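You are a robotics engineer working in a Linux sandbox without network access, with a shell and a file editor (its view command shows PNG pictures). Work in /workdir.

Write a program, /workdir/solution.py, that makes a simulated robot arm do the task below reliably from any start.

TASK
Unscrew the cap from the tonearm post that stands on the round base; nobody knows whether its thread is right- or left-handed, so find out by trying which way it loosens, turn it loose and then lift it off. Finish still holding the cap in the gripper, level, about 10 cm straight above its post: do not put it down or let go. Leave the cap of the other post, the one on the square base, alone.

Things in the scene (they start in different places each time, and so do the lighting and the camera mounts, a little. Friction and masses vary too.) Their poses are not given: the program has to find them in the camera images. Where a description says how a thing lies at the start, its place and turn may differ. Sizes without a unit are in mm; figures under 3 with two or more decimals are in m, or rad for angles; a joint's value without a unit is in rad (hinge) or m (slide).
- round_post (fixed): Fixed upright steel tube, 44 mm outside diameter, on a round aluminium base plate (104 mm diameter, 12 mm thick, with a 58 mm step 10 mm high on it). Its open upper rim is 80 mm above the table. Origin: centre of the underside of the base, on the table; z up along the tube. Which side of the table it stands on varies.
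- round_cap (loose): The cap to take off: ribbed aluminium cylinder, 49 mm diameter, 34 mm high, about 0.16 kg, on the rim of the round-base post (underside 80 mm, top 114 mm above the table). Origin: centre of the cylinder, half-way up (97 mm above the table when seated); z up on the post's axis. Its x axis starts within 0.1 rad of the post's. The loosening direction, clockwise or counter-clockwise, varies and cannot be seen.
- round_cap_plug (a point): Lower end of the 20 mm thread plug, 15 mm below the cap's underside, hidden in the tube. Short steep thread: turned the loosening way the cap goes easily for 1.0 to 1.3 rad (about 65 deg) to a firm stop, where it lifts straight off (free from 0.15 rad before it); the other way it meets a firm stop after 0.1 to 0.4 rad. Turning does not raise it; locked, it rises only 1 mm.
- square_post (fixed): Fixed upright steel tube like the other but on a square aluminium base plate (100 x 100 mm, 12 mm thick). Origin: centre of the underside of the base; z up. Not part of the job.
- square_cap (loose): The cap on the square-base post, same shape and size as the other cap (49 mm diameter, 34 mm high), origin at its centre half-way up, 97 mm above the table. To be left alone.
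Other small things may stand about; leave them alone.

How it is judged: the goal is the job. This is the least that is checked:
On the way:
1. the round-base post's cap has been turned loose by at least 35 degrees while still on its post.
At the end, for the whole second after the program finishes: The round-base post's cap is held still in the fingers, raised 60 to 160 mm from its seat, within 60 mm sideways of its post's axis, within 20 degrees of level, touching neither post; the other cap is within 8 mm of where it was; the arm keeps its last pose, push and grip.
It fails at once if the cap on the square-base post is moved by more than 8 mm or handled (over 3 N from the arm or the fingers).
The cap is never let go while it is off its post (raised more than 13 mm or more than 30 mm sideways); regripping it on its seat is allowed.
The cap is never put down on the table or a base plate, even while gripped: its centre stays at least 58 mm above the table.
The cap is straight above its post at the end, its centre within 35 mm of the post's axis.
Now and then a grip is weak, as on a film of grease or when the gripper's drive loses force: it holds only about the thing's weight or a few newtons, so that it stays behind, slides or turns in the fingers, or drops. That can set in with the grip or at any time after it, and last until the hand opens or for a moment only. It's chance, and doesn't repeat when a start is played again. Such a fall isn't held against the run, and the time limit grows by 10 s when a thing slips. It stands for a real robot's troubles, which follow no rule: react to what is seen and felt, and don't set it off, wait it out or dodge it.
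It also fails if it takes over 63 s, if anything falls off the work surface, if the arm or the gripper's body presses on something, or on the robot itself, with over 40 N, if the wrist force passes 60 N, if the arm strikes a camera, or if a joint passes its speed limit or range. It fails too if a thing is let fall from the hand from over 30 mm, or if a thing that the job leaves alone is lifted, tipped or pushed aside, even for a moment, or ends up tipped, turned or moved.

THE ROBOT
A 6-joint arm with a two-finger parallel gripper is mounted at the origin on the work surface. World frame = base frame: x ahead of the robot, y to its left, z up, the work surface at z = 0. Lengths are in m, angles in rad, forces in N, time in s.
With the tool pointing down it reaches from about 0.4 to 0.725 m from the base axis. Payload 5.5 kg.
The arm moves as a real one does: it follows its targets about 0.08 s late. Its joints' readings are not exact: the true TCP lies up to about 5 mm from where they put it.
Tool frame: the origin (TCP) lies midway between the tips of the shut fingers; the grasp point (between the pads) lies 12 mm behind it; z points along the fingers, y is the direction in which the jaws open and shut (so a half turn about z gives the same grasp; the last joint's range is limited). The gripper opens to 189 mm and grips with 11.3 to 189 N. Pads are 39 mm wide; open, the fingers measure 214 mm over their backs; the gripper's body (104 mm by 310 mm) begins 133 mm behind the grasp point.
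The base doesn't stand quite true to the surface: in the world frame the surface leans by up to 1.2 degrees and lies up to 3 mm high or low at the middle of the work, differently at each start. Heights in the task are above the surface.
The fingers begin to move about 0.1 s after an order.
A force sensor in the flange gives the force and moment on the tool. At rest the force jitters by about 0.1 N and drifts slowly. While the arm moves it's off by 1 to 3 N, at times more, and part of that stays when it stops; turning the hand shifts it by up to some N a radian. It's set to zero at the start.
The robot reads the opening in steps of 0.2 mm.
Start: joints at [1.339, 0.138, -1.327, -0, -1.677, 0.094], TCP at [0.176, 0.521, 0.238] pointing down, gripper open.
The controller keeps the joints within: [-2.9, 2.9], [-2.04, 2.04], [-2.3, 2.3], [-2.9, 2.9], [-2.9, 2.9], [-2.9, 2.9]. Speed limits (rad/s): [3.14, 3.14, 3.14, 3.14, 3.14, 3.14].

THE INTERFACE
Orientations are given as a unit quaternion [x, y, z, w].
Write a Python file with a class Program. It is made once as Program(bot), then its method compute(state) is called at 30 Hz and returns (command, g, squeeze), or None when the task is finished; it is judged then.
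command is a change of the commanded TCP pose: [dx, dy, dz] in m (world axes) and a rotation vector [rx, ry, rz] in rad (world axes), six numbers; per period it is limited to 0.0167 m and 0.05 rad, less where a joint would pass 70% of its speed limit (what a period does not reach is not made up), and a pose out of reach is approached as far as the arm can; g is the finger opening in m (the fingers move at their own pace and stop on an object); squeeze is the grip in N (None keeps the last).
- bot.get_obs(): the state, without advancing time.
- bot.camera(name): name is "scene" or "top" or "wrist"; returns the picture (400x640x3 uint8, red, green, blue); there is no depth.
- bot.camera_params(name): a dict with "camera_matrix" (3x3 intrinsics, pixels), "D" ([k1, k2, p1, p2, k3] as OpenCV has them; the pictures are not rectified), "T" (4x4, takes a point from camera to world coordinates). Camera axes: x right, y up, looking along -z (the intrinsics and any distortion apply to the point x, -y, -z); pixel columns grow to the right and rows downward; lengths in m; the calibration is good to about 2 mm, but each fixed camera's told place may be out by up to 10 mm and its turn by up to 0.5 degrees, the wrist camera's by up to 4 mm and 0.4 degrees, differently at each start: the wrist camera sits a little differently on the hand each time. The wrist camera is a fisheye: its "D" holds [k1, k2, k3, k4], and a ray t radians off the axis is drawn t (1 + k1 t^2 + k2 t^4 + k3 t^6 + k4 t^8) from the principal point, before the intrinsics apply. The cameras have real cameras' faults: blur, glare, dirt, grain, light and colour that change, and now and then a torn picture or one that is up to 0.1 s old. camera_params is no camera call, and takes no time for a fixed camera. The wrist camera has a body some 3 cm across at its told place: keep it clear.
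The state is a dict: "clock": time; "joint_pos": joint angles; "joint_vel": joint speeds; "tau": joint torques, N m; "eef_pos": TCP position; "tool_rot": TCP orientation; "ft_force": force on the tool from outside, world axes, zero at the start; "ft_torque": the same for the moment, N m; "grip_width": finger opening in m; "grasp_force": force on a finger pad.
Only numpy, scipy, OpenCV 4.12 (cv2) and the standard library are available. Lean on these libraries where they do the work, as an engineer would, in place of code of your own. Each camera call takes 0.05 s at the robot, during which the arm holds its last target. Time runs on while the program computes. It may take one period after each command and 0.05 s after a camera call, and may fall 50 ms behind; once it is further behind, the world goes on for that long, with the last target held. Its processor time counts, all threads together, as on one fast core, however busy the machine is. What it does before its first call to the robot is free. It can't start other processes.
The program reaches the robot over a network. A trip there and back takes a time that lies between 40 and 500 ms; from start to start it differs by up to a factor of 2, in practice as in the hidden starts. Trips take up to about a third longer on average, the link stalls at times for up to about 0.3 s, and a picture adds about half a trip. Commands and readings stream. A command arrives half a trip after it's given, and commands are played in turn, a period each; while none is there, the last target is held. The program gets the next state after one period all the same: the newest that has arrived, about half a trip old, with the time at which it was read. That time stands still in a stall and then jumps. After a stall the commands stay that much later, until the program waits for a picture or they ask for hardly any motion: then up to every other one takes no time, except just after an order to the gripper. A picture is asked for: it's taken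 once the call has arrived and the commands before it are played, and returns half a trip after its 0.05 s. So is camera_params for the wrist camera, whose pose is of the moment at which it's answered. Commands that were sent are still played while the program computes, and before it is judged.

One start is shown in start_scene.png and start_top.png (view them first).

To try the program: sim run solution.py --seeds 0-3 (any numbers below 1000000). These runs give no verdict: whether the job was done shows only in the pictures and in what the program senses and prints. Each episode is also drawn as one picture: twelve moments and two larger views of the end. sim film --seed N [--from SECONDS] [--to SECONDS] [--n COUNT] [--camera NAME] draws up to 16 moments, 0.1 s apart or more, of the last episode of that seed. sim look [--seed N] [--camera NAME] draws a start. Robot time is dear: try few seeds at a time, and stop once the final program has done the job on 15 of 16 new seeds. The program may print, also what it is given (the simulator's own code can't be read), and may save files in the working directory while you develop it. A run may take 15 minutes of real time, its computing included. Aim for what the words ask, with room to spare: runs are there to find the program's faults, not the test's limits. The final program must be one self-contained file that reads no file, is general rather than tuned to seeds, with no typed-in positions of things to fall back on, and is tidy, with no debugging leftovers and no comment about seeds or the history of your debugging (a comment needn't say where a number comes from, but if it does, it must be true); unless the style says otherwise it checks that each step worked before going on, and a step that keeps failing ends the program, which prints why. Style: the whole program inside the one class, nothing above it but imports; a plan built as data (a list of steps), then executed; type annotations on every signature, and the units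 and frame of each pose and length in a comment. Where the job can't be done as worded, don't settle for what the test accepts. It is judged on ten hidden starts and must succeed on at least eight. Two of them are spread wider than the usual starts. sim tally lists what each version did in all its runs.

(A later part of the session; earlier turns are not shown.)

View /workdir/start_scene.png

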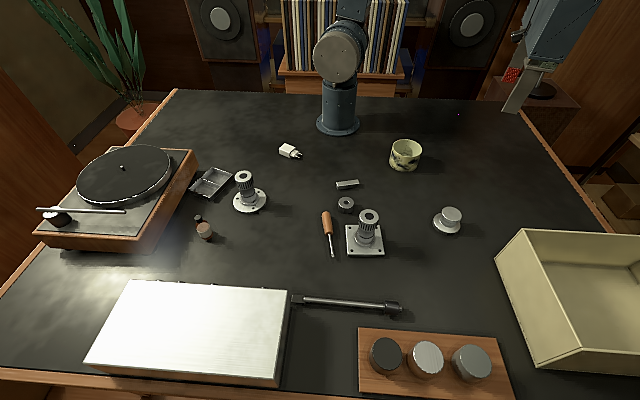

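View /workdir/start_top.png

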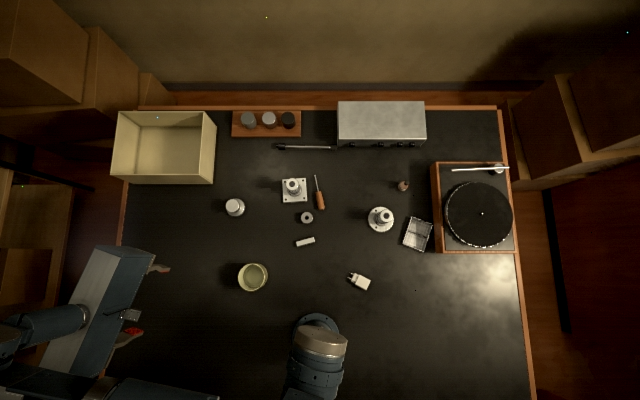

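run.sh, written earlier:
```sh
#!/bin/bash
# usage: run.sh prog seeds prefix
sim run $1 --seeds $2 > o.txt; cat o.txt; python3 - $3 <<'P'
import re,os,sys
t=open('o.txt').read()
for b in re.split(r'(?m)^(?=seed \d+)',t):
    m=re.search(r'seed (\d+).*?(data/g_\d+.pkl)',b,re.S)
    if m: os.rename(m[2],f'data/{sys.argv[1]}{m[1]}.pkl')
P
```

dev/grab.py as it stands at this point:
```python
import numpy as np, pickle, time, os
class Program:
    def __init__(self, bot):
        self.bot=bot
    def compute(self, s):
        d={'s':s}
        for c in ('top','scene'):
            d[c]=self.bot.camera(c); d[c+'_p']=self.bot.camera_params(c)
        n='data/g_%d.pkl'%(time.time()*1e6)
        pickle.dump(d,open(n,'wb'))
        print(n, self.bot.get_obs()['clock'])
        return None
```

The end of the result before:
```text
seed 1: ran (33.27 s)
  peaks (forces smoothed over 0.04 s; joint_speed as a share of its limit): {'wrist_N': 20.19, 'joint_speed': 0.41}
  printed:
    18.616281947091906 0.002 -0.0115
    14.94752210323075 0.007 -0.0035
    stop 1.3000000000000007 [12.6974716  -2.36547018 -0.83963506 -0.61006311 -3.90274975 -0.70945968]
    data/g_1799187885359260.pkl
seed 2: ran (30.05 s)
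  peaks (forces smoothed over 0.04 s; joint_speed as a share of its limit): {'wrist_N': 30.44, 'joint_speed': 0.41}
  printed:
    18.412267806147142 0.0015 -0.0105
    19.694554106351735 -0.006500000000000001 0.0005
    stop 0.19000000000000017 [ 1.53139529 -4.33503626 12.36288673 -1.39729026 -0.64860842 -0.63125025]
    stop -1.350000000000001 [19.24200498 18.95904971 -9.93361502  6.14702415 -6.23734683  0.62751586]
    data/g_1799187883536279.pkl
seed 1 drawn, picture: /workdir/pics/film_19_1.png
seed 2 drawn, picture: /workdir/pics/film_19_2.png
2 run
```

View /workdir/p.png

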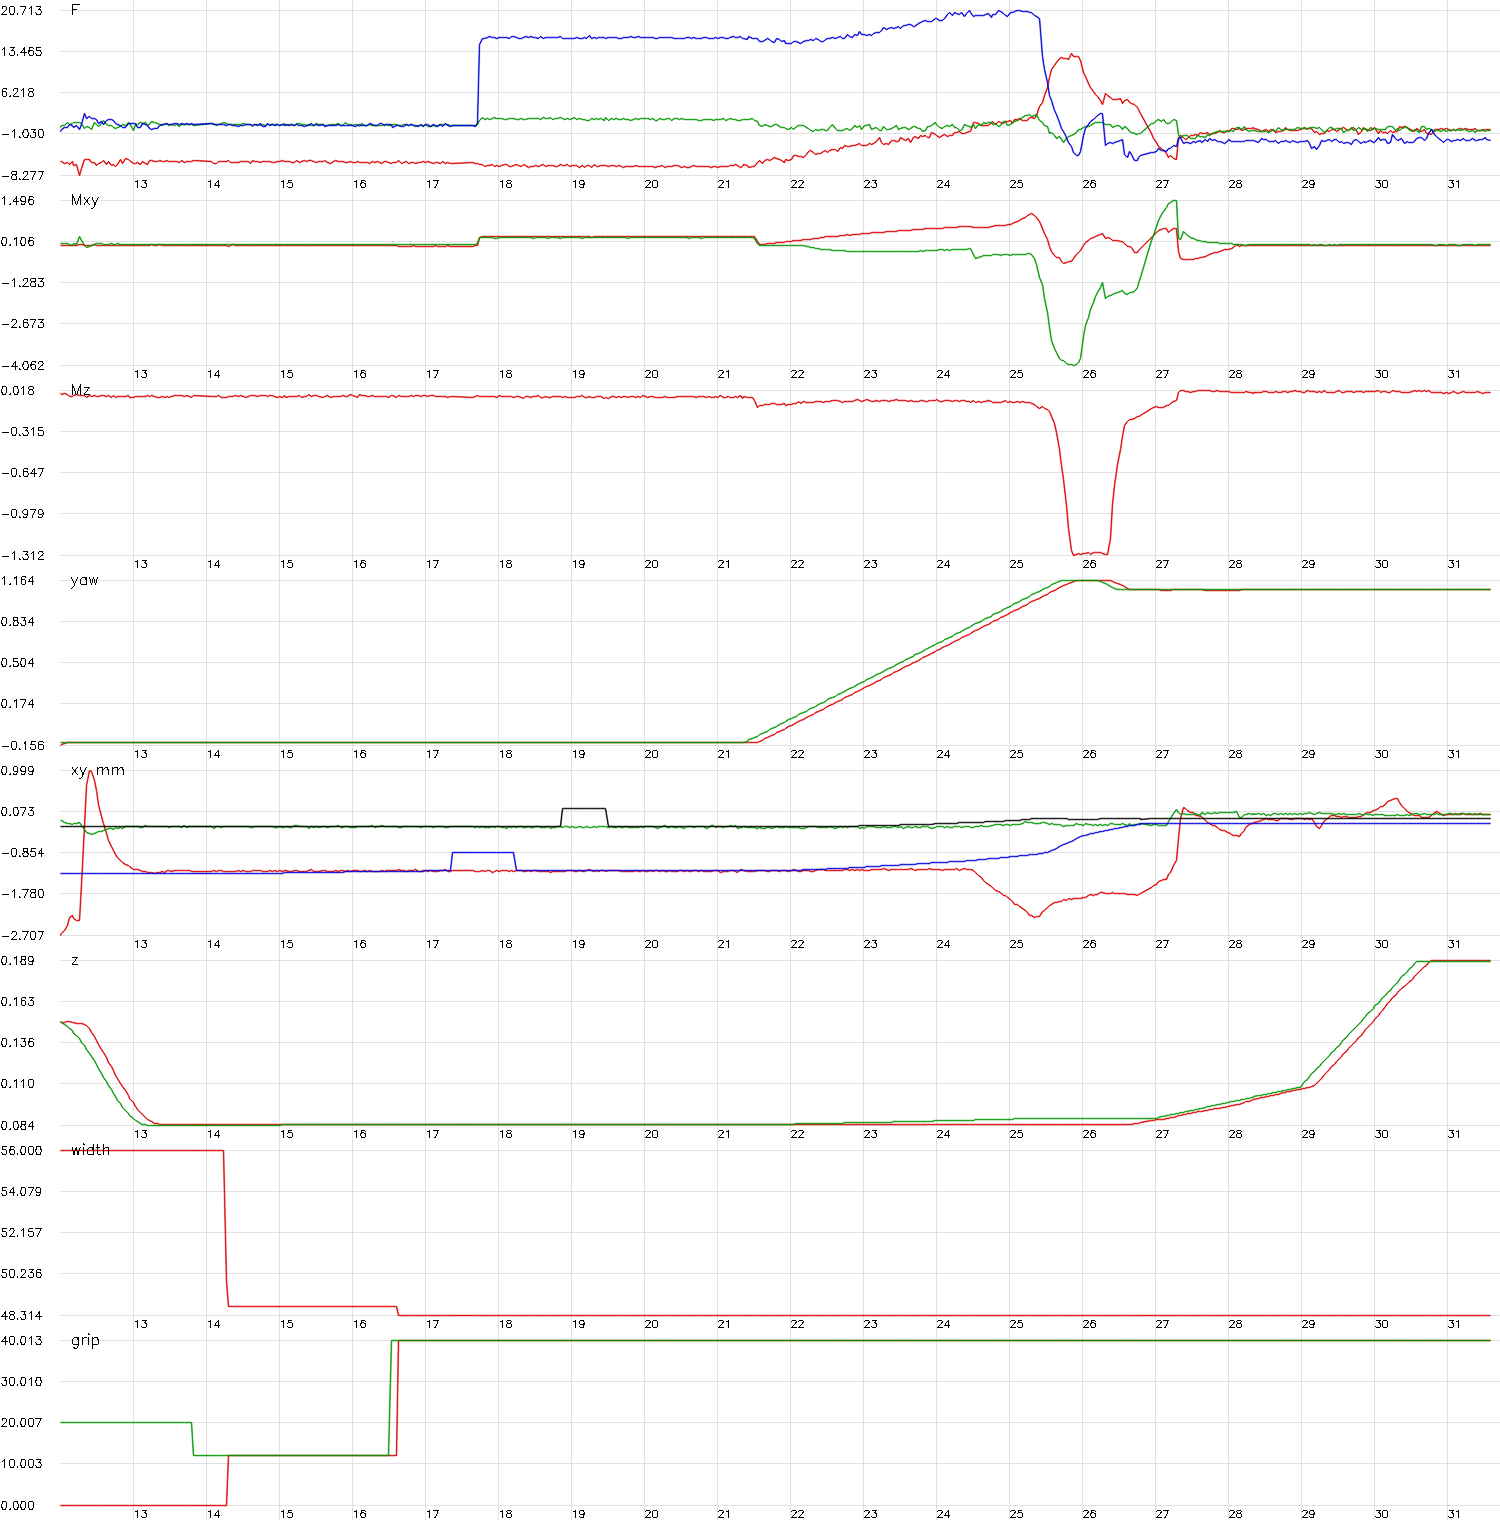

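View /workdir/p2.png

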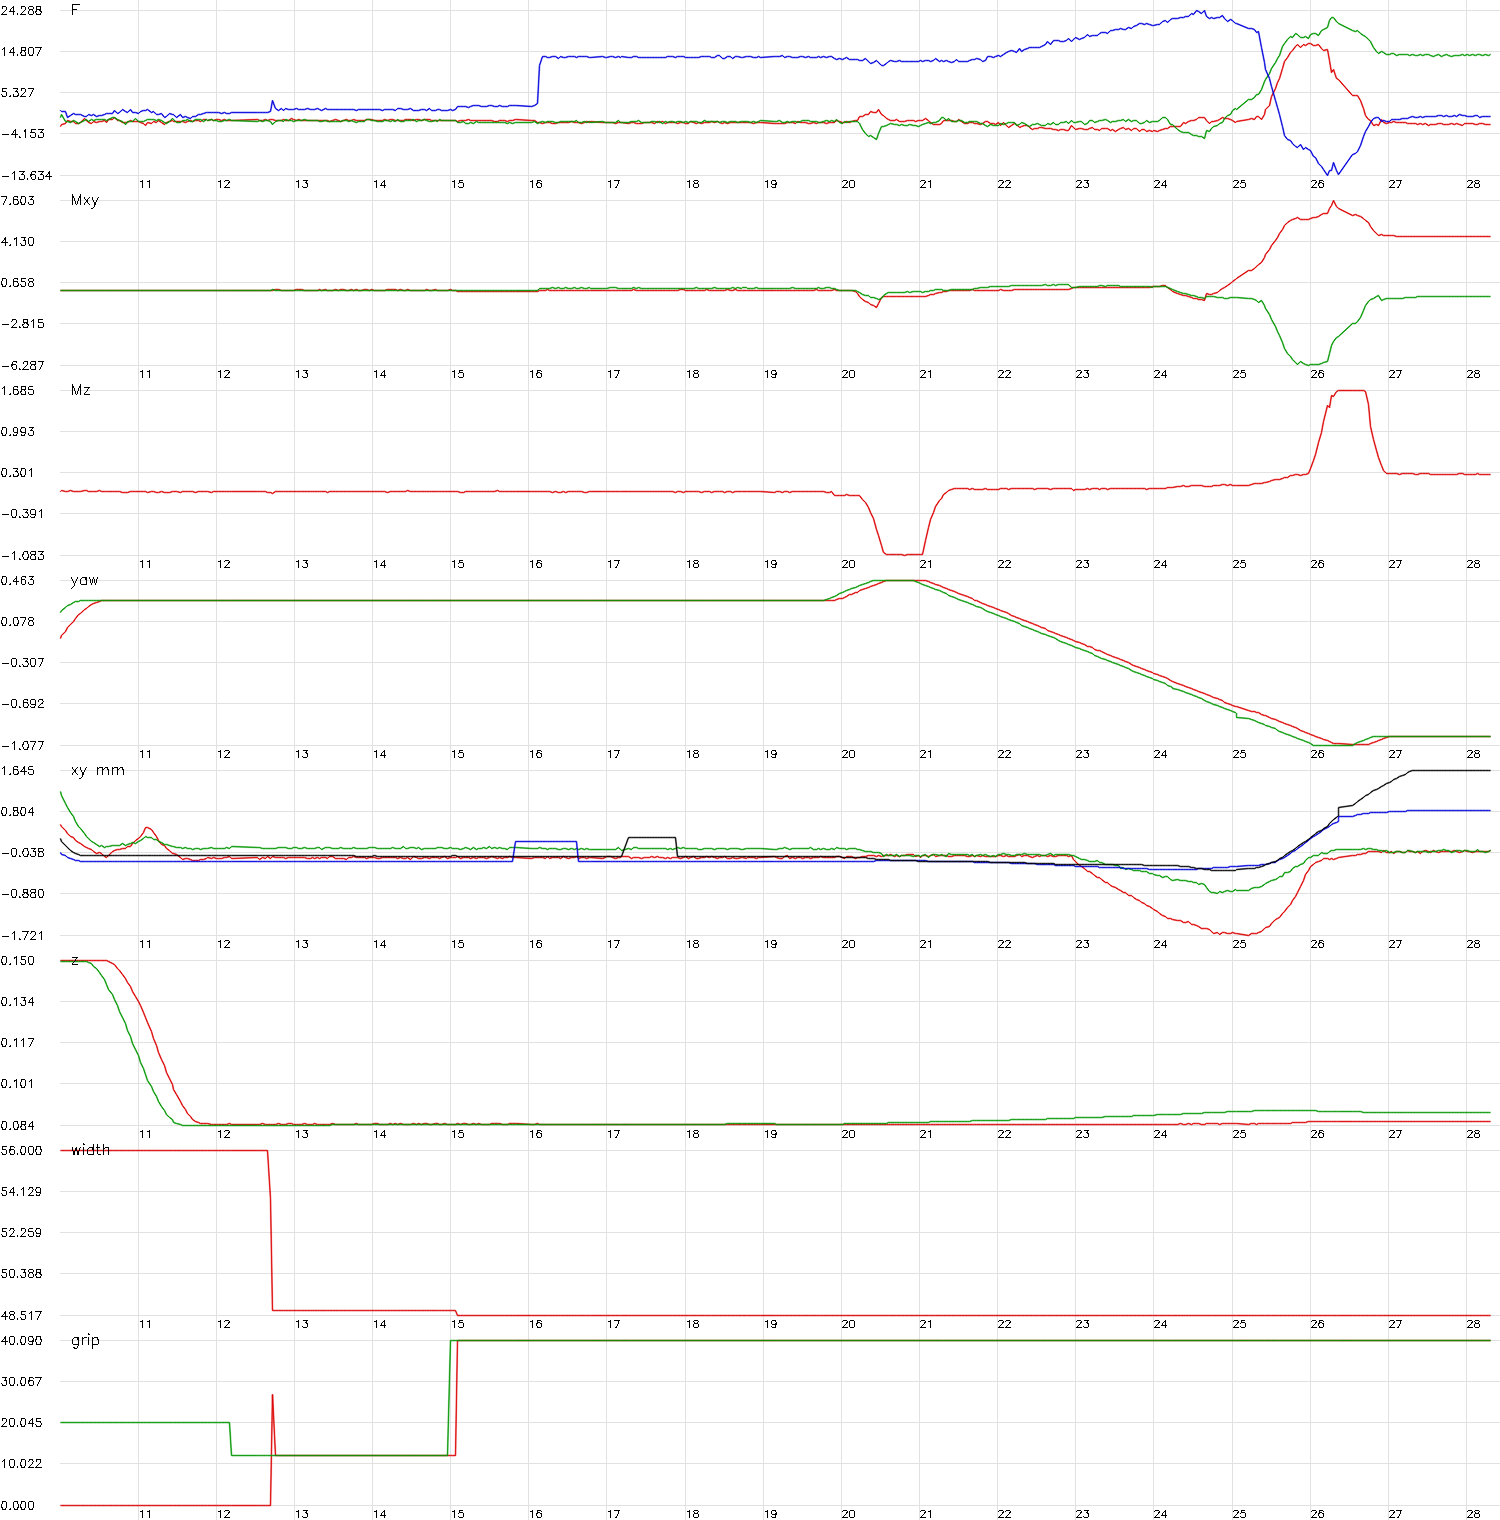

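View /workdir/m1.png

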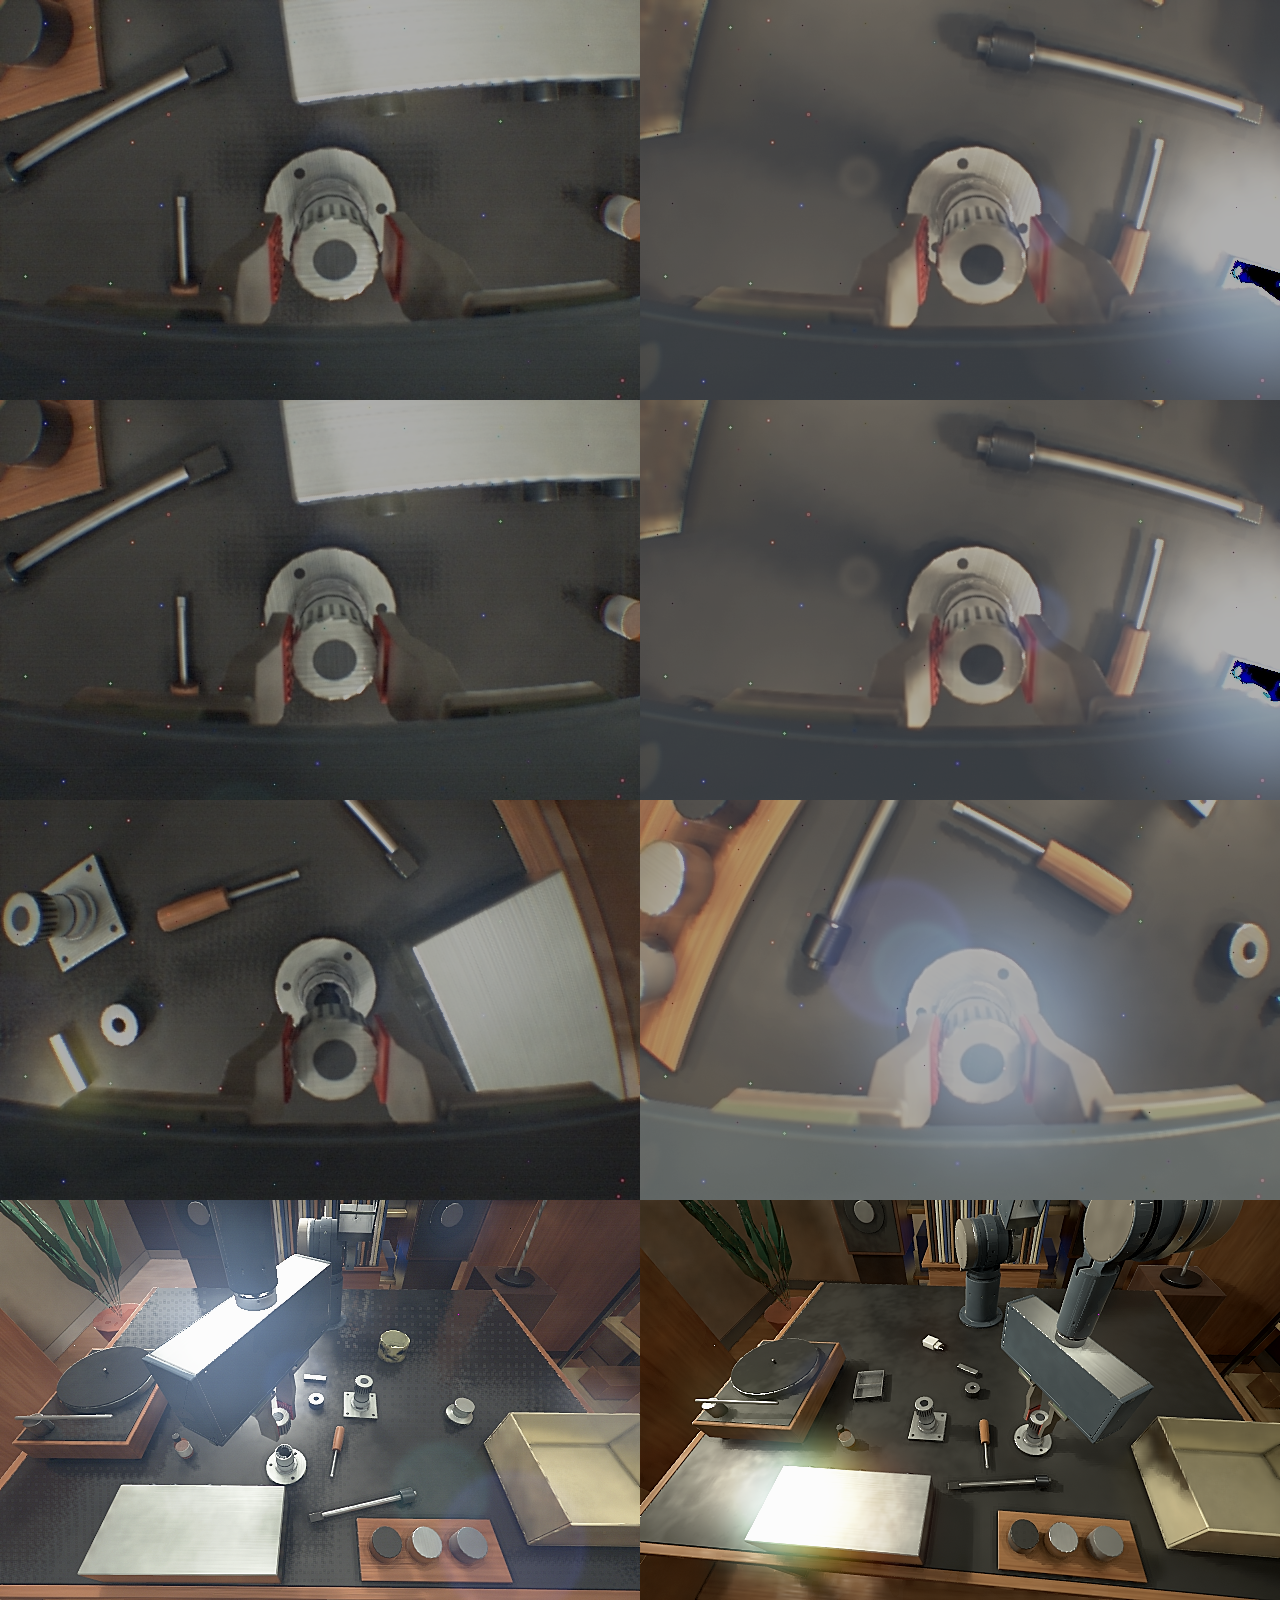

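```bash
cd /workdir; cat > solution.py <<'E'
from collections.abc import Callable, Generator
from typing import NamedTuple

import cv2
import numpy as np
from scipy import ndimage
from scipy.spatial.transform import Rotation


class Program:
    """Unscrews the cap of the round-base post and holds it 10 cm above its seat.

    Units are m, rad, s, N and N m. Poses are in the world (base) frame unless a comment
    says otherwise. The tool always points down, so a hand pose is [x, y, z, yaw]: the TCP
    position and the heading of the tool's x axis.

    Every action is a generator that yields one command per period and returns None if it
    worked, or else the reason why it did not.
    """

    Action = Generator[np.ndarray, None, str | None]

    class Step(NamedTuple):
        name: str
        action: Callable
        resume_at: str  # the step to go back to after a failure
        recovery: Callable | None = None  # run before going back
        tries: int = 4

    PERIOD = 1 / 30  # s

    # The parts, m; heights are above the table.
    PLATE_TOP = 0.012
    PLATE_RADIUS = 0.052
    PLATE_HALF_SIDE = 0.050
    CAP_TOP = 0.114
    CAP_RADIUS = 0.0245
    DISC_RADIUS = 0.0117  # the dark disc in the middle of a cap's top

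    # Motion.
    TRAVEL_Z = 0.21  # m, world z of the TCP, clear of everything on the table
    SURVEY_Z = 0.145  # m, world z of the TCP for the close views
    GRIP_DEPTH = 0.031  # m, TCP below the cap's top
    TRIAL_LIFT = 0.009  # m above the seat: more than a locked cap rises, yet still on its post
    FINAL_LIFT = 0.100  # m above the seat
    OPENING = 0.080  # m between the pads

    # Forces.
    LIGHT_SQUEEZE = 12.0  # N: the pads slide on a stuck cap before the wrist is overloaded
    FIRM_SQUEEZE = 40.0  # N
    STOP_TORQUE = 0.45  # N m about the post's axis, at an end of the thread
    CONTACT_FORCE = 12.0  # N, ends a guarded move
    JAM_FORCE = 30.0  # N, ends a turn

    # The thread, rad.
    TIGHT_TRAVEL = 0.72  # a first stop nearer than this is the tight end
    FIRST_TRAVEL = 1.5  # an untouched cap meets a stop within this
    FULL_TRAVEL = 1.95  # any cap meets a stop within this

    def __init__(self, bot: object) -> None:
        self.bot = bot
        self.state = bot.get_obs()
        self.target = self.hand_pose()  # commanded hand pose, world, m and rad
        self.opening = self.OPENING  # m
        self.squeeze = self.LIGHT_SQUEEZE  # N
        self.cap = np.zeros(3)  # middle of the seated cap's top, world, m; set by find_post
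        self.wrong_posts: list[np.ndarray] = []  # [x, y], world, m
        self.free_wrenches: list[np.ndarray] = []  # [yaw, force, moment] out of contact
        self.bias = np.zeros((3, 6))  # free wrench = [1, cos yaw, sin yaw] @ bias, world axes
        self.way = 1.0  # sign, about world z, of the turn believed to loosen
        self.cap_untouched = True
        self.held_view: tuple[dict, np.ndarray] | None = None  # see note_cap_in_hand
        self.commands = self.execute(self.build_plan())

    def compute(self, state: dict) -> tuple[np.ndarray, float, float] | None:
        self.state = state
        command = next(self.commands, None)
        return None if command is None else (command, self.opening, self.squeeze)

    # ------------------------------------------------------------------ the plan

    def build_plan(self) -> list[Step]:
        return [
            self.Step("find post", self.find_post, "find post"),
            self.Step("survey cap", self.survey_cap, "find post", tries=3),
            self.Step("straddle cap", self.straddle_cap, "survey cap"),
            self.Step("grip cap", self.grip_cap, "straddle cap"),
            self.Step("turn loose", self.turn_loose, "straddle cap"),
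            self.Step("try lifting", self.try_lifting, "straddle cap"),
            self.Step("raise cap", self.raise_cap, "straddle cap", self.return_to_seat),
            self.Step("confirm hold", self.confirm_hold, "straddle cap", self.return_to_seat),
        ]

    def execute(self, plan: list[Step]) -> Generator[np.ndarray, None, None]:
        names = [step.name for step in plan]
        failures = dict.fromkeys(names, 0)
        index = 0
        while index < len(plan):
            step = plan[index]
            problem = yield from step.action()
            if problem is None:
                index += 1
                continue
            failures[step.name] += 1
            print(f"{self.state['clock']:.1f} s: '{step.name}' failed: {problem}")
            if failures[step.name] >= step.tries:
                print(f"Giving up: '{step.name}' failed {step.tries} times: {problem}")
                return
            if step.recovery is not None and (problem := (yield from step.recovery())):
                print(f"Giving up: no recovery from '{step.name}': {problem}")
                return
            index = names.index(step.resume_at)
        turn = "counter-clockwise" if self.way > 0 else "clockwise"
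        print(f"Done: the cap loosened {turn} and is held above its post.")

    # ------------------------------------------------------------------ the steps

    def find_post(self) -> Action:
        """Finds, to about 1 cm, where both fixed cameras see a cap above a round plate."""
        yield from self.settle()
        cell = 0.003  # m
        grid = np.dstack(np.mgrid[0.15:0.85:cell, -0.6:0.6:cell])  # the work area, world, m
        evidence = np.zeros(grid.shape[:2])
        for name in ("top", "scene"):
            image, camera = self.bot.camera(name), self.bot.camera_params(name)
            edges = self.edges_on_plane(image, camera, grid, self.CAP_TOP)
            cap = (self.match_circle(edges, self.CAP_RADIUS / cell)
                   - self.match_circle(edges, self.DISC_RADIUS / cell)) / 2
            cap = ndimage.maximum_filter(cap, 3)
            # The maximum filter allows for the error in each camera's pose.
            circle, square = (ndimage.maximum_filter(plate + cap, 9) / 4
                              for plate in self.match_plates(image, camera, grid, cell))
            evidence += 2 * circle - square
        evidence = ndimage.gaussian_filter(evidence, 2)
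        for place in self.wrong_posts:
            evidence[np.linalg.norm(grid - place, axis=2) < self.PLATE_RADIUS] = 0
        best = ndimage.maximum_position(evidence)
        if evidence[best] < 0.4:
            return "no capped post on a round base is in sight"
        self.cap = np.append(grid[best], self.CAP_TOP)
        return None

    def survey_cap(self) -> Action:
        """Locates the cap with the wrist camera and learns the force sensor's bias."""
        # A view is (yaw from the post's bearing, rad; TCP behind the cap along the tool's
        # x axis, m; world z of the TCP, m). The spare ones are for when glare spoils others.
        quarter = np.pi / 2
        views = [(quarter, 0.12, self.TRAVEL_Z)]
        views += [(share * quarter, 0.0, self.SURVEY_Z) for share in (1, 0.5, -0.5, -1, 0)]
        spare = [(0.0, 0.06, self.SURVEY_Z), (-quarter, 0.12, self.TRAVEL_Z),
                 (-1.5 * quarter, 0.0, self.SURVEY_Z), (1.5 * quarter, 0.0, self.SURVEY_Z)]
        if self.target[2] < self.TRAVEL_Z:
            yield from self.move(np.r_[self.target[:2], self.TRAVEL_Z, self.target[3]])
        sightings, roundness, cap = [], 0.0, None
        for count, (turn, back, height) in enumerate(views + spare, start=1):
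            yaw = self.bearing() + turn
            place = self.cap[:2] - back * np.array([np.cos(yaw), np.sin(yaw)])  # world, m
            yield from self.move(np.r_[place, height, yaw])
            self.free_wrenches.append(np.r_[self.hand_pose()[3], self.raw_wrench()])
            image, camera = self.bot.camera("wrist"), self.bot.camera_params("wrist")
            roundness += self.plate_roundness(image, camera)
            disc = self.find_disc(image, camera, self.cap)
            if disc is not None:
                sightings.append((disc, camera["T"][:3, 3], yaw))
            if count >= len(views) and (cap := self.triangulate(sightings)) is not None:
                break
        if roundness < 0:
            self.wrong_posts.append(self.cap[:2])
            return "seen from close by, this base is not round"
        if cap is None:
            return "the wrist views do not fix the cap's position"
        self.cap = cap
        self.fit_bias()
        return None

    def straddle_cap(self) -> Action:
        """Puts the open fingers round the cap, with the last joint near mid-range."""
        yield from self.open_hand()
        pose = np.r_[self.cap[:2], self.cap[2] - self.GRIP_DEPTH, self.bearing()]  # world
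        if problem := (yield from self.move(pose, speed=0.08, guard=self.contact)):
            return problem
        if np.linalg.norm(self.hand_pose()[:3] - pose[:3]) > 0.003:  # m
            self.target = self.hand_pose()
            return "the hand did not reach the cap"
        return None

    def grip_cap(self) -> Action:
        """Closes lightly, and squeezes firmly once the cap is between both pads."""
        self.opening = 0.0
        yield from self.set_squeeze(self.LIGHT_SQUEEZE)
        if problem := self.grip_problem():
            return problem
        yield from self.set_squeeze(self.FIRM_SQUEEZE)
        return self.grip_problem()

    def turn_loose(self) -> Action:
        """Turns to the loose end of the thread; an early first stop means the other way."""
        untouched, self.cap_untouched = self.cap_untouched, False
        start = self.hand_pose()[3]  # rad, world
        problem = yield from self.turn_to_stop(self.FIRST_TRAVEL if untouched else self.FULL_TRAVEL)
        if not problem and untouched and abs(self.hand_pose()[3] - start) < self.TIGHT_TRAVEL:
            self.way = -self.way
            problem = yield from self.turn_to_stop(self.FULL_TRAVEL)
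        return problem or (yield from self.ease_off_stop())

    def try_lifting(self) -> Action:
        """Lifts a little with a light grip, to check that the cap is free and comes along."""
        self.note_cap_in_hand()
        yield from self.set_squeeze(self.LIGHT_SQUEEZE)
        if (yield from self.move(self.lifted_pose(self.TRIAL_LIFT), speed=0.015,
                                 guard=self.held_down)):
            self.way = -self.way
            return "the cap is locked at this end of the thread"
        yield from self.set_squeeze(self.FIRM_SQUEEZE)
        slide = self.cap_slide()
        if slide is not None and slide > self.TRIAL_LIFT / 2:
            return "the cap stayed behind"
        return self.grip_problem()

    def raise_cap(self) -> Action:
        return (yield from self.move(self.lifted_pose(self.FINAL_LIFT), speed=0.12,
                                     guard=self.grip_problem))

    def confirm_hold(self) -> Action:
        """Checks that the cap sits deep enough in the fingers and is not creeping out."""
        before = self.cap_slide()
        if problem := (yield from self.wait(0.3, guard=self.grip_problem)):
            return problem
        after = self.cap_slide()
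        if after is not None and after > 0.015:  # m
            return "the cap has slid down in the fingers"
        if after is not None and before is not None and min(after, after - before) > 0.0015:
            return "the cap is sliding in the fingers"
        return (yield from self.wait(self.PERIOD, guard=self.grip_problem))

    def return_to_seat(self) -> Action:
        """Brings a slipping cap back to its seat, where it may be gripped afresh."""
        if self.cap_between_pads():
            yield from self.move(self.lifted_pose(0.045), speed=0.2)
            self.squeeze = self.LIGHT_SQUEEZE
            yield from self.move(self.lifted_pose(0.003), speed=0.04, guard=self.contact)
        yield from self.open_hand()
        return None

    # ------------------------------------------------------------------ the thread

    def turn_to_stop(self, limit: float) -> Action:
        """Turns the believed loosening way until the thread stops, at most `limit` rad."""
        start, deadline = self.hand_pose()[3], self.state["clock"] + 15.0
        while self.resisting_torque() < self.STOP_TORQUE:
            if problem := self.grip_problem():
                return problem
            if np.linalg.norm(self.wrench()[:3]) > self.JAM_FORCE or self.state["clock"] > deadline:
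                return "the cap jams"
            if self.way * (self.hand_pose()[3] - start) > limit:
                return "no stop was felt, so the fingers are slipping round the cap"
            yield self.turn_step(self.way * 0.4, lead=0.10)
        return None

    def ease_off_stop(self) -> Action:
        """Turns back just far enough to take the load off the stop."""
        yield from self.settle()
        start, deadline = self.hand_pose()[3], self.state["clock"] + 4.0
        while (self.resisting_torque() > self.STOP_TORQUE / 3 and self.state["clock"] < deadline
               and abs(self.target[3] - start) < 0.2):  # rad
            yield self.turn_step(-self.way * 0.25, lead=0.05)
        yield from self.settle()
        return self.grip_problem()

    def turn_step(self, rate: float, lead: float) -> np.ndarray:
        """One period's turn at `rate` rad/s, never over `lead` rad ahead of the last reading.

        The lead bounds the overshoot whatever the network's delay. The TCP stays put: the
        big joints stick, so small corrections would add force rather than relieve it.
        """
        yaw = self.hand_pose()[3]
        room = lead - np.sign(rate) * (self.target[3] - yaw)
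        step = np.sign(rate) * np.clip(room, 0.0, abs(rate) * self.PERIOD)
        return self.command_to(self.target + [0.0, 0.0, 0.0, step])

    # ------------------------------------------------------------------ motion

    def hand_pose(self) -> np.ndarray:
        """Measured [x, y, z, yaw], world, m and rad; yaw lies within pi of the TCP's bearing."""
        position = self.state["eef_pos"]
        axis = Rotation.from_quat(self.state["tool_rot"]).apply([1.0, 0.0, 0.0])
        radial = complex(position[0], position[1])
        return np.append(position, np.angle(radial) + np.angle(complex(axis[0], axis[1]) / radial))

    def bearing(self) -> float:
        """Heading from the robot's base to the post, world, rad."""
        return float(np.arctan2(self.cap[1], self.cap[0]))

    def lifted_pose(self, lift: float) -> np.ndarray:
        """Hand pose (world, m and rad) that holds the cap `lift` m above its seat."""
        return np.r_[self.cap[:2], self.cap[2] - self.GRIP_DEPTH + lift, self.target[3]]

    def command_to(self, pose: np.ndarray) -> np.ndarray:
        """The command that takes the target to the hand pose `pose` (world, m and rad)."""
        change, self.target = pose - self.target, pose
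        return np.r_[change[:3], 0.0, 0.0, change[3]]

    def move(self, pose: np.ndarray, speed: float = 0.35, guard: Callable | None = None) -> Action:
        """Moves to the hand pose `pose` (world, m and rad) on an arc round the robot's base.

        `speed` is the peak in m/s. The move ends early if `guard` names a problem.
        """
        # Cylindrical poses: [radius m, bearing rad, z m, yaw rad], world.
        start, end = (np.r_[np.hypot(p[0], p[1]), np.arctan2(p[1], p[0]), p[2:]]
                      for p in (self.target, pose))
        change = end - start
        length = np.linalg.norm(change[:3] * [1.0, max(start[0], end[0]), 1.0])  # m
        duration = 1.5 * max(length / speed, abs(change[3]) / 1.35, 0.25)  # s
        for phase in np.linspace(0, 1, int(duration / self.PERIOD) + 2)[1:]:
            radius, bearing, z, yaw = start + change * phase**2 * (3 - 2 * phase)
            yield self.command_to(np.r_[radius * np.cos(bearing), radius * np.sin(bearing), z, yaw])
            if guard and (problem := guard()):
                return problem
        return (yield from self.settle(guard))

    def settle(self, guard: Callable | None = None) -> Action:
        """Waits until the readings show the arm at rest on its target."""
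        for _ in range(round(1.5 / self.PERIOD)):
            error = self.hand_pose() - self.target  # world, m and rad
            if (np.linalg.norm(error[:3]) < 0.003 and abs(error[3]) < 0.015
                    and np.abs(self.state["joint_vel"]).max() < 0.015):
                break
            if problem := (yield from self.wait(self.PERIOD, guard)):
                return problem
        return (yield from self.wait(0.1, guard))

    def wait(self, seconds: float, guard: Callable | None = None) -> Action:
        for _ in range(round(seconds / self.PERIOD)):
            yield np.zeros(6)
            if guard and (problem := guard()):
                return problem
        return None

    # ------------------------------------------------------------------ gripper and touch

    def open_hand(self) -> Action:
        self.opening = self.OPENING
        for _ in range(round(2.0 / self.PERIOD)):
            if self.state["grip_width"] > self.OPENING - 0.005:  # m
                break
            yield np.zeros(6)

    def set_squeeze(self, squeeze: float) -> Action:
        """Orders a grip of `squeeze` N and waits until the pads report it."""
        self.squeeze = squeeze
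        for _ in range(round(1.5 / self.PERIOD)):
            yield np.zeros(6)
            if self.cap_between_pads() and abs(self.state["grasp_force"] / squeeze - 1) < 0.25:
                break

    def cap_between_pads(self) -> bool:
        return abs(self.state["grip_width"] - 2 * self.CAP_RADIUS) < 0.003  # m

    def grip_problem(self) -> str | None:
        if not self.cap_between_pads():
            return "the cap is not between the pads"
        if self.state["grasp_force"] < self.LIGHT_SQUEEZE / 2:
            return "the grip has lost its force"
        return None

    def raw_wrench(self) -> np.ndarray:
        return np.r_[self.state["ft_force"], self.state["ft_torque"]]

    def fit_bias(self) -> None:
        """Fits the sensor's offset, part of which turns with the hand."""
        samples = np.array(self.free_wrenches)
        yaw = samples[:, 0]
        terms = np.column_stack([np.ones_like(yaw), np.cos(yaw), np.sin(yaw)])
        self.bias = np.linalg.lstsq(terms, samples[:, 1:])[0]

    def wrench(self) -> np.ndarray:
        """Contact force (N) and moment (N m) on the tool, world axes."""
        yaw = self.hand_pose()[3]
        return self.raw_wrench() - np.array([1.0, np.cos(yaw), np.sin(yaw)]) @ self.bias

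    def resisting_torque(self) -> float:
        """Moment against the believed loosening turn, N m."""
        return float(-self.way * self.wrench()[5])

    def contact(self) -> str | None:
        pressed = np.linalg.norm(self.wrench()[:3]) > self.CONTACT_FORCE
        return "the hand ran into something" if pressed else None

    def held_down(self) -> str | None:
        return "the cap is held down" if self.wrench()[2] < -self.CONTACT_FORCE else None

    # ------------------------------------------------------------------ vision

    @staticmethod
    def edges_on_plane(image: np.ndarray, camera: dict, grid: np.ndarray, z: float) -> np.ndarray:
        """Brightness gradient on the level plane at `z`, at the [x, y] of `grid` (world, m).

        Every clear edge gets a length near 1, so matching hardly depends on the light.
        """
        points = np.column_stack([grid.reshape(-1, 2), np.full(grid.size // 2, z)])
        rays = (points - camera["T"][:3, 3]) @ camera["T"][:3, :3] * [1, -1, -1]  # OpenCV's axes
        ideal = (rays[:, :2] / rays[:, 2:])[None]
        matrix, distortion = camera["camera_matrix"], camera["D"]
        grey = cv2.cvtColor(image, cv2.COLOR_RGB2GRAY).astype(np.float32)
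        if len(distortion) == 4:
            pixels = cv2.fisheye.distortPoints(ideal, matrix, distortion)
        else:
            grey, pixels = cv2.undistort(grey, matrix, distortion), cv2.transform(ideal, matrix[:2])
        plane = cv2.remap(grey, pixels.reshape(grid.shape).astype(np.float32), None,
                          cv2.INTER_LINEAR, borderMode=cv2.BORDER_REPLICATE)
        gradient = np.array(np.gradient(cv2.GaussianBlur(plane, (0, 0), 0.9)))
        strength = np.hypot(*gradient)
        return gradient / (strength + 3 * np.median(strength) + 0.5)

    @staticmethod
    def match_outline(edges: np.ndarray, distance: np.ndarray) -> np.ndarray:
        """Match at each cell, 1 (bright shape) to -1 (dark), of a signed distance in cells."""
        weight = np.exp(-distance**2)
        return -sum(cv2.filter2D(edge, -1, normal * weight / weight.sum())
                    for edge, normal in zip(edges, np.gradient(distance)))

    def match_circle(self, edges: np.ndarray, radius: float) -> np.ndarray:
        """Match of a circle of `radius` cells."""
        reach = int(radius) + 4
        u, v = np.mgrid[-reach:reach + 1, -reach:reach + 1]
        return self.match_outline(edges, np.hypot(u, v) - radius)

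    def match_plates(self, image: np.ndarray, camera: dict, grid: np.ndarray,
                     cell: float) -> tuple[np.ndarray, np.ndarray]:
        """Matches of the round and the square plate over `grid` (world, m; `cell` m apart)."""
        edges = self.edges_on_plane(image, camera, grid, self.PLATE_TOP)
        half = self.PLATE_HALF_SIDE / cell  # cells
        reach = int(half * np.sqrt(2)) + 4
        u, v = np.mgrid[-reach:reach + 1, -reach:reach + 1]
        turned = [(u + 1j * v) * np.exp(1j * angle) for angle in np.arange(10) * np.pi / 20]
        squares = [self.match_outline(edges, np.maximum(abs(w.real), abs(w.imag)) - half)
                   for w in turned]
        return self.match_circle(edges, self.PLATE_RADIUS / cell), np.max(squares, axis=0)

    @staticmethod
    def grid_around(centre: np.ndarray, reach: float, cell: float) -> np.ndarray:
        """Points [x, y], `cell` apart and up to `reach` from `centre`; world, m."""
        return np.dstack(np.mgrid[-reach:reach:cell, -reach:reach:cell]) + centre[:2]

    def plate_roundness(self, image: np.ndarray, camera: dict) -> float:
        """Positive if the plate under the cap looks round, negative if it looks square."""
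        cell = 0.002  # m
        grid = self.grid_around(self.cap, 0.11, cell)
        near = np.linalg.norm(grid - self.cap[:2], axis=2) < 0.035  # m
        circle, square = self.match_plates(image, camera, grid, cell)
        return float(circle[near].max() - square[near].max())

    def find_disc(self, image: np.ndarray, camera: dict, near: np.ndarray) -> np.ndarray | None:
        """Where the cap's disc appears on the level plane through `near`; both world, m."""
        cell = 0.0006  # m
        grid = self.grid_around(near, 0.05, cell)
        edges = self.edges_on_plane(cv2.medianBlur(image, 3), camera, grid, near[2])
        match = ndimage.gaussian_filter(-self.match_circle(edges, self.DISC_RADIUS / cell), 0.7)
        best = ndimage.maximum_position(match)
        if match[best] < 0.4:
            return None
        peak = np.linalg.norm(grid - grid[best], axis=2) < 5 * cell
        weights = np.maximum(match[peak] - 0.7 * match[best], 0)
        return np.append(np.average(grid[peak], axis=0, weights=weights), near[2])

    def triangulate(self, sightings: list[tuple]) -> np.ndarray | None:
        """The middle of the cap's top (world, m), or None if the sightings leave it unsure.

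        A sighting is (disc position, camera position, hand yaw), world, m and rad. The error
        of the camera's mount shifts each one by the same vector in the tool frame, which is
        solved for as well. Sightings that disagree with the rest are dropped.
        """
        noise, spread = 0.0003, 0.01  # m: of a sighting, and of the unknowns beforehand
        blocks, offsets = [], []
        for disc, eye, yaw in sightings:
            slope = (disc - eye)[:2] / (eye - disc)[2]
            turn = Rotation.from_euler("z", yaw).as_matrix()[:2, :2]
            blocks.append(np.column_stack([np.eye(2), slope, turn]))
            offsets.append((disc - self.cap)[:2])
        while len(blocks) >= 4:
            model, seen = np.vstack(blocks), np.concatenate(offsets)
            covariance = np.linalg.inv(model.T @ model / noise**2 + np.eye(5) / spread**2)
            solution = covariance @ model.T @ seen / noise**2
            misses = np.linalg.norm((model @ solution - seen).reshape(-1, 2), axis=1)
            if misses.max() < 4 * noise:
                sure = np.sqrt(np.diag(covariance))[:3] < [0.0003, 0.0003, 0.002]  # m
                return self.cap + solution[:3] if sure.all() else None
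            del blocks[misses.argmax()], offsets[misses.argmax()]
        return None

    def note_cap_in_hand(self) -> None:
        """Remembers the wrist camera's pose and where it sees the gripped cap (world, m)."""
        image, camera = self.bot.camera("wrist"), self.bot.camera_params("wrist")
        disc = self.find_disc(image, camera, self.cap)
        self.held_view = None if disc is None else (camera, disc)

    def cap_slide(self) -> float | None:
        """How far the cap has slid along the tool's z axis, m; None if it cannot be seen.

        The camera rides on the hand, so a firmly held cap keeps its place in the picture.
        """
        if self.held_view is None:
            return None
        camera, noted = self.held_view
        disc = self.find_disc(self.bot.camera("wrist"), camera, noted)
        if disc is None:
            return None
        then, now = noted - camera["T"][:3, 3], disc - camera["T"][:3, 3]  # world axes, m
        return float(-then[2] * (np.linalg.norm(then[:2]) / np.linalg.norm(now[:2]) - 1))
E
cat > dev/wrap.py <<'E'

import pickle,time
Base=Program
class Spy:
    def __init__(s,bot): s.b=bot;s.pics=[]
    def get_obs(s): return s.b.get_obs()
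    def camera(s,n):
        i=s.b.camera(n);s.pics.append([n,i,None,s.b.get_obs()]);return i
    def camera_params(s,n):
        p=s.b.camera_params(n);s.pics[-1][2]=p;return p
class Program(Base):
    def __init__(s,bot):
        np.set_printoptions(precision=4,suppress=True);s.log=[];s.notes=[];super().__init__(Spy(bot))
    def tweak(s,r): return r
    def compute(s,st):
        r=super().compute(st)
        s.log.append(dict(st,p=s.target[:3].copy(),yaw=s.target[3],g=s.opening,sq=s.squeeze,W=s.wrench()))
        if r is None:
            print(' | '.join(s.notes));print('cap',s.cap,'end',s.hand_pose(),'w %.4f'%st['grip_width'],'maxMz %.2f'%max(abs(l['W'][5]) for l in s.log))
            s.bot.camera('scene');s.bot.camera_params('scene')
            n='data/g_%d.pkl'%(time.time()*1e6);pickle.dump((s.log,s.bot.pics,s.cap),open(n,'wb'));print(n);return None
        return s.tweak(r)
    def cap_slide(s,*a):
        r=super().cap_slide(*a);s.notes.append('%.1fs slide %s'%(s.state['clock'],r if r is None else round(r*1e3,1)));return r
    def triangulate(s,x):
        r=super().triangulate(x);s.notes.append('tri %d %s'%(len(x),None if r is None else (r-s.cap)));return r
    def plate_roundness(s,*a):
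        r=super().plate_roundness(*a);s.notes.append('%.2f'%r);return r
E
cat solution.py dev/wrap.py > dev/t.py; dev/run.sh dev/t.py 0-3 c; python3 dev/plot.py data/c2.pkl 14
```

View /workdir/p.png

```text
seed 0: ran (24.88 s, 0.25 s of it while the program computed)
  peaks (forces smoothed over 0.04 s; joint_speed as a share of its limit): {'wrist_N': 10.66, 'joint_speed': 0.42}
  printed:
    Done: the cap loosened counter-clockwise and is held above its post.
    0.40 | 0.25 | 0.29 | 0.35 | 0.32 | 0.31 | tri 4 None | 0.56 | tri 5 [ 0.0059 -0.0013  0.0045] | 21.5s slide None | 23.1s slide None | 23.4s slide None
    cap [0.4739 0.1307 0.1185] end [0.4741 0.1309 0.188  1.3089] w 0.0483 maxMz 1.45
    data/g_1799188042460768.pkl
seed 1: ran (27.47 s, 0.25 s of it while the program computed)
  peaks (forces smoothed over 0.04 s; joint_speed as a share of its limit): {'wrist_N': 22.23, 'joint_speed': 0.42}
  printed:
    Done: the cap loosened counter-clockwise and is held above its post.
    0.54 | 0.30 | 0.33 | 0.38 | 0.37 | 0.33 | tri 6 [ 0.0036 -0.0054 -0.0009] | 23.8s slide -0.2 | 25.4s slide 0.1 | 25.9s slide 0.1
    cap [ 0.6936 -0.1014  0.1131] end [ 0.6937 -0.1014  0.1826  1.0364] w 0.0483 maxMz 1.55
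    data/g_1799188045733896.pkl
seed 2: ran (27.39 s, 0.24 s of it while the program computed)
  peaks (forces smoothed over 0.04 s; joint_speed as a share of its limit): {'wrist_N': 14.09, 'joint_speed': 0.42}
  printed:
    Done: the cap loosened clockwise and is held above its post.
    0.33 | 0.34 | 0.29 | 0.27 | 0.33 | 0.26 | tri 6 [-0.0032 -0.0029  0.0038] | 23.6s slide -0.0 | 25.3s slide 0.1 | 25.8s slide 0.1
    cap [0.6148 0.1681 0.1178] end [ 0.615   0.1682  0.1877 -0.9421] w 0.0485 maxMz 1.84
    data/g_1799188044845765.pkl
seed 3: ran (29.96 s, 0.23 s of it while the program computed)
  peaks (forces smoothed over 0.04 s; joint_speed as a share of its limit): {'wrist_N': 22.12, 'joint_speed': 0.42}
  printed:
    Done: the cap loosened clockwise and is held above its post.
    0.58 | 0.31 | 0.30 | 0.29 | 0.31 | 0.29 | tri 6 [-0.0041  0.0018 -0.0003] | 26.2s slide 1.1 | 27.8s slide 1.1 | 28.3s slide 1.1
    cap [ 0.5749 -0.2922  0.1137] end [ 0.575  -0.2925  0.1839 -1.5492] w 0.0487 maxMz 1.42
    data/g_1799188046405018.pkl
seed 0 drawn, picture: /workdir/pics/film_23_0.png
seed 1 drawn, picture: /workdir/pics/film_23_1.png
seed 2 drawn, picture: /workdir/pics/film_23_2.png
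seed 3 drawn, picture: /workdir/pics/film_23_3.png
4 run
```

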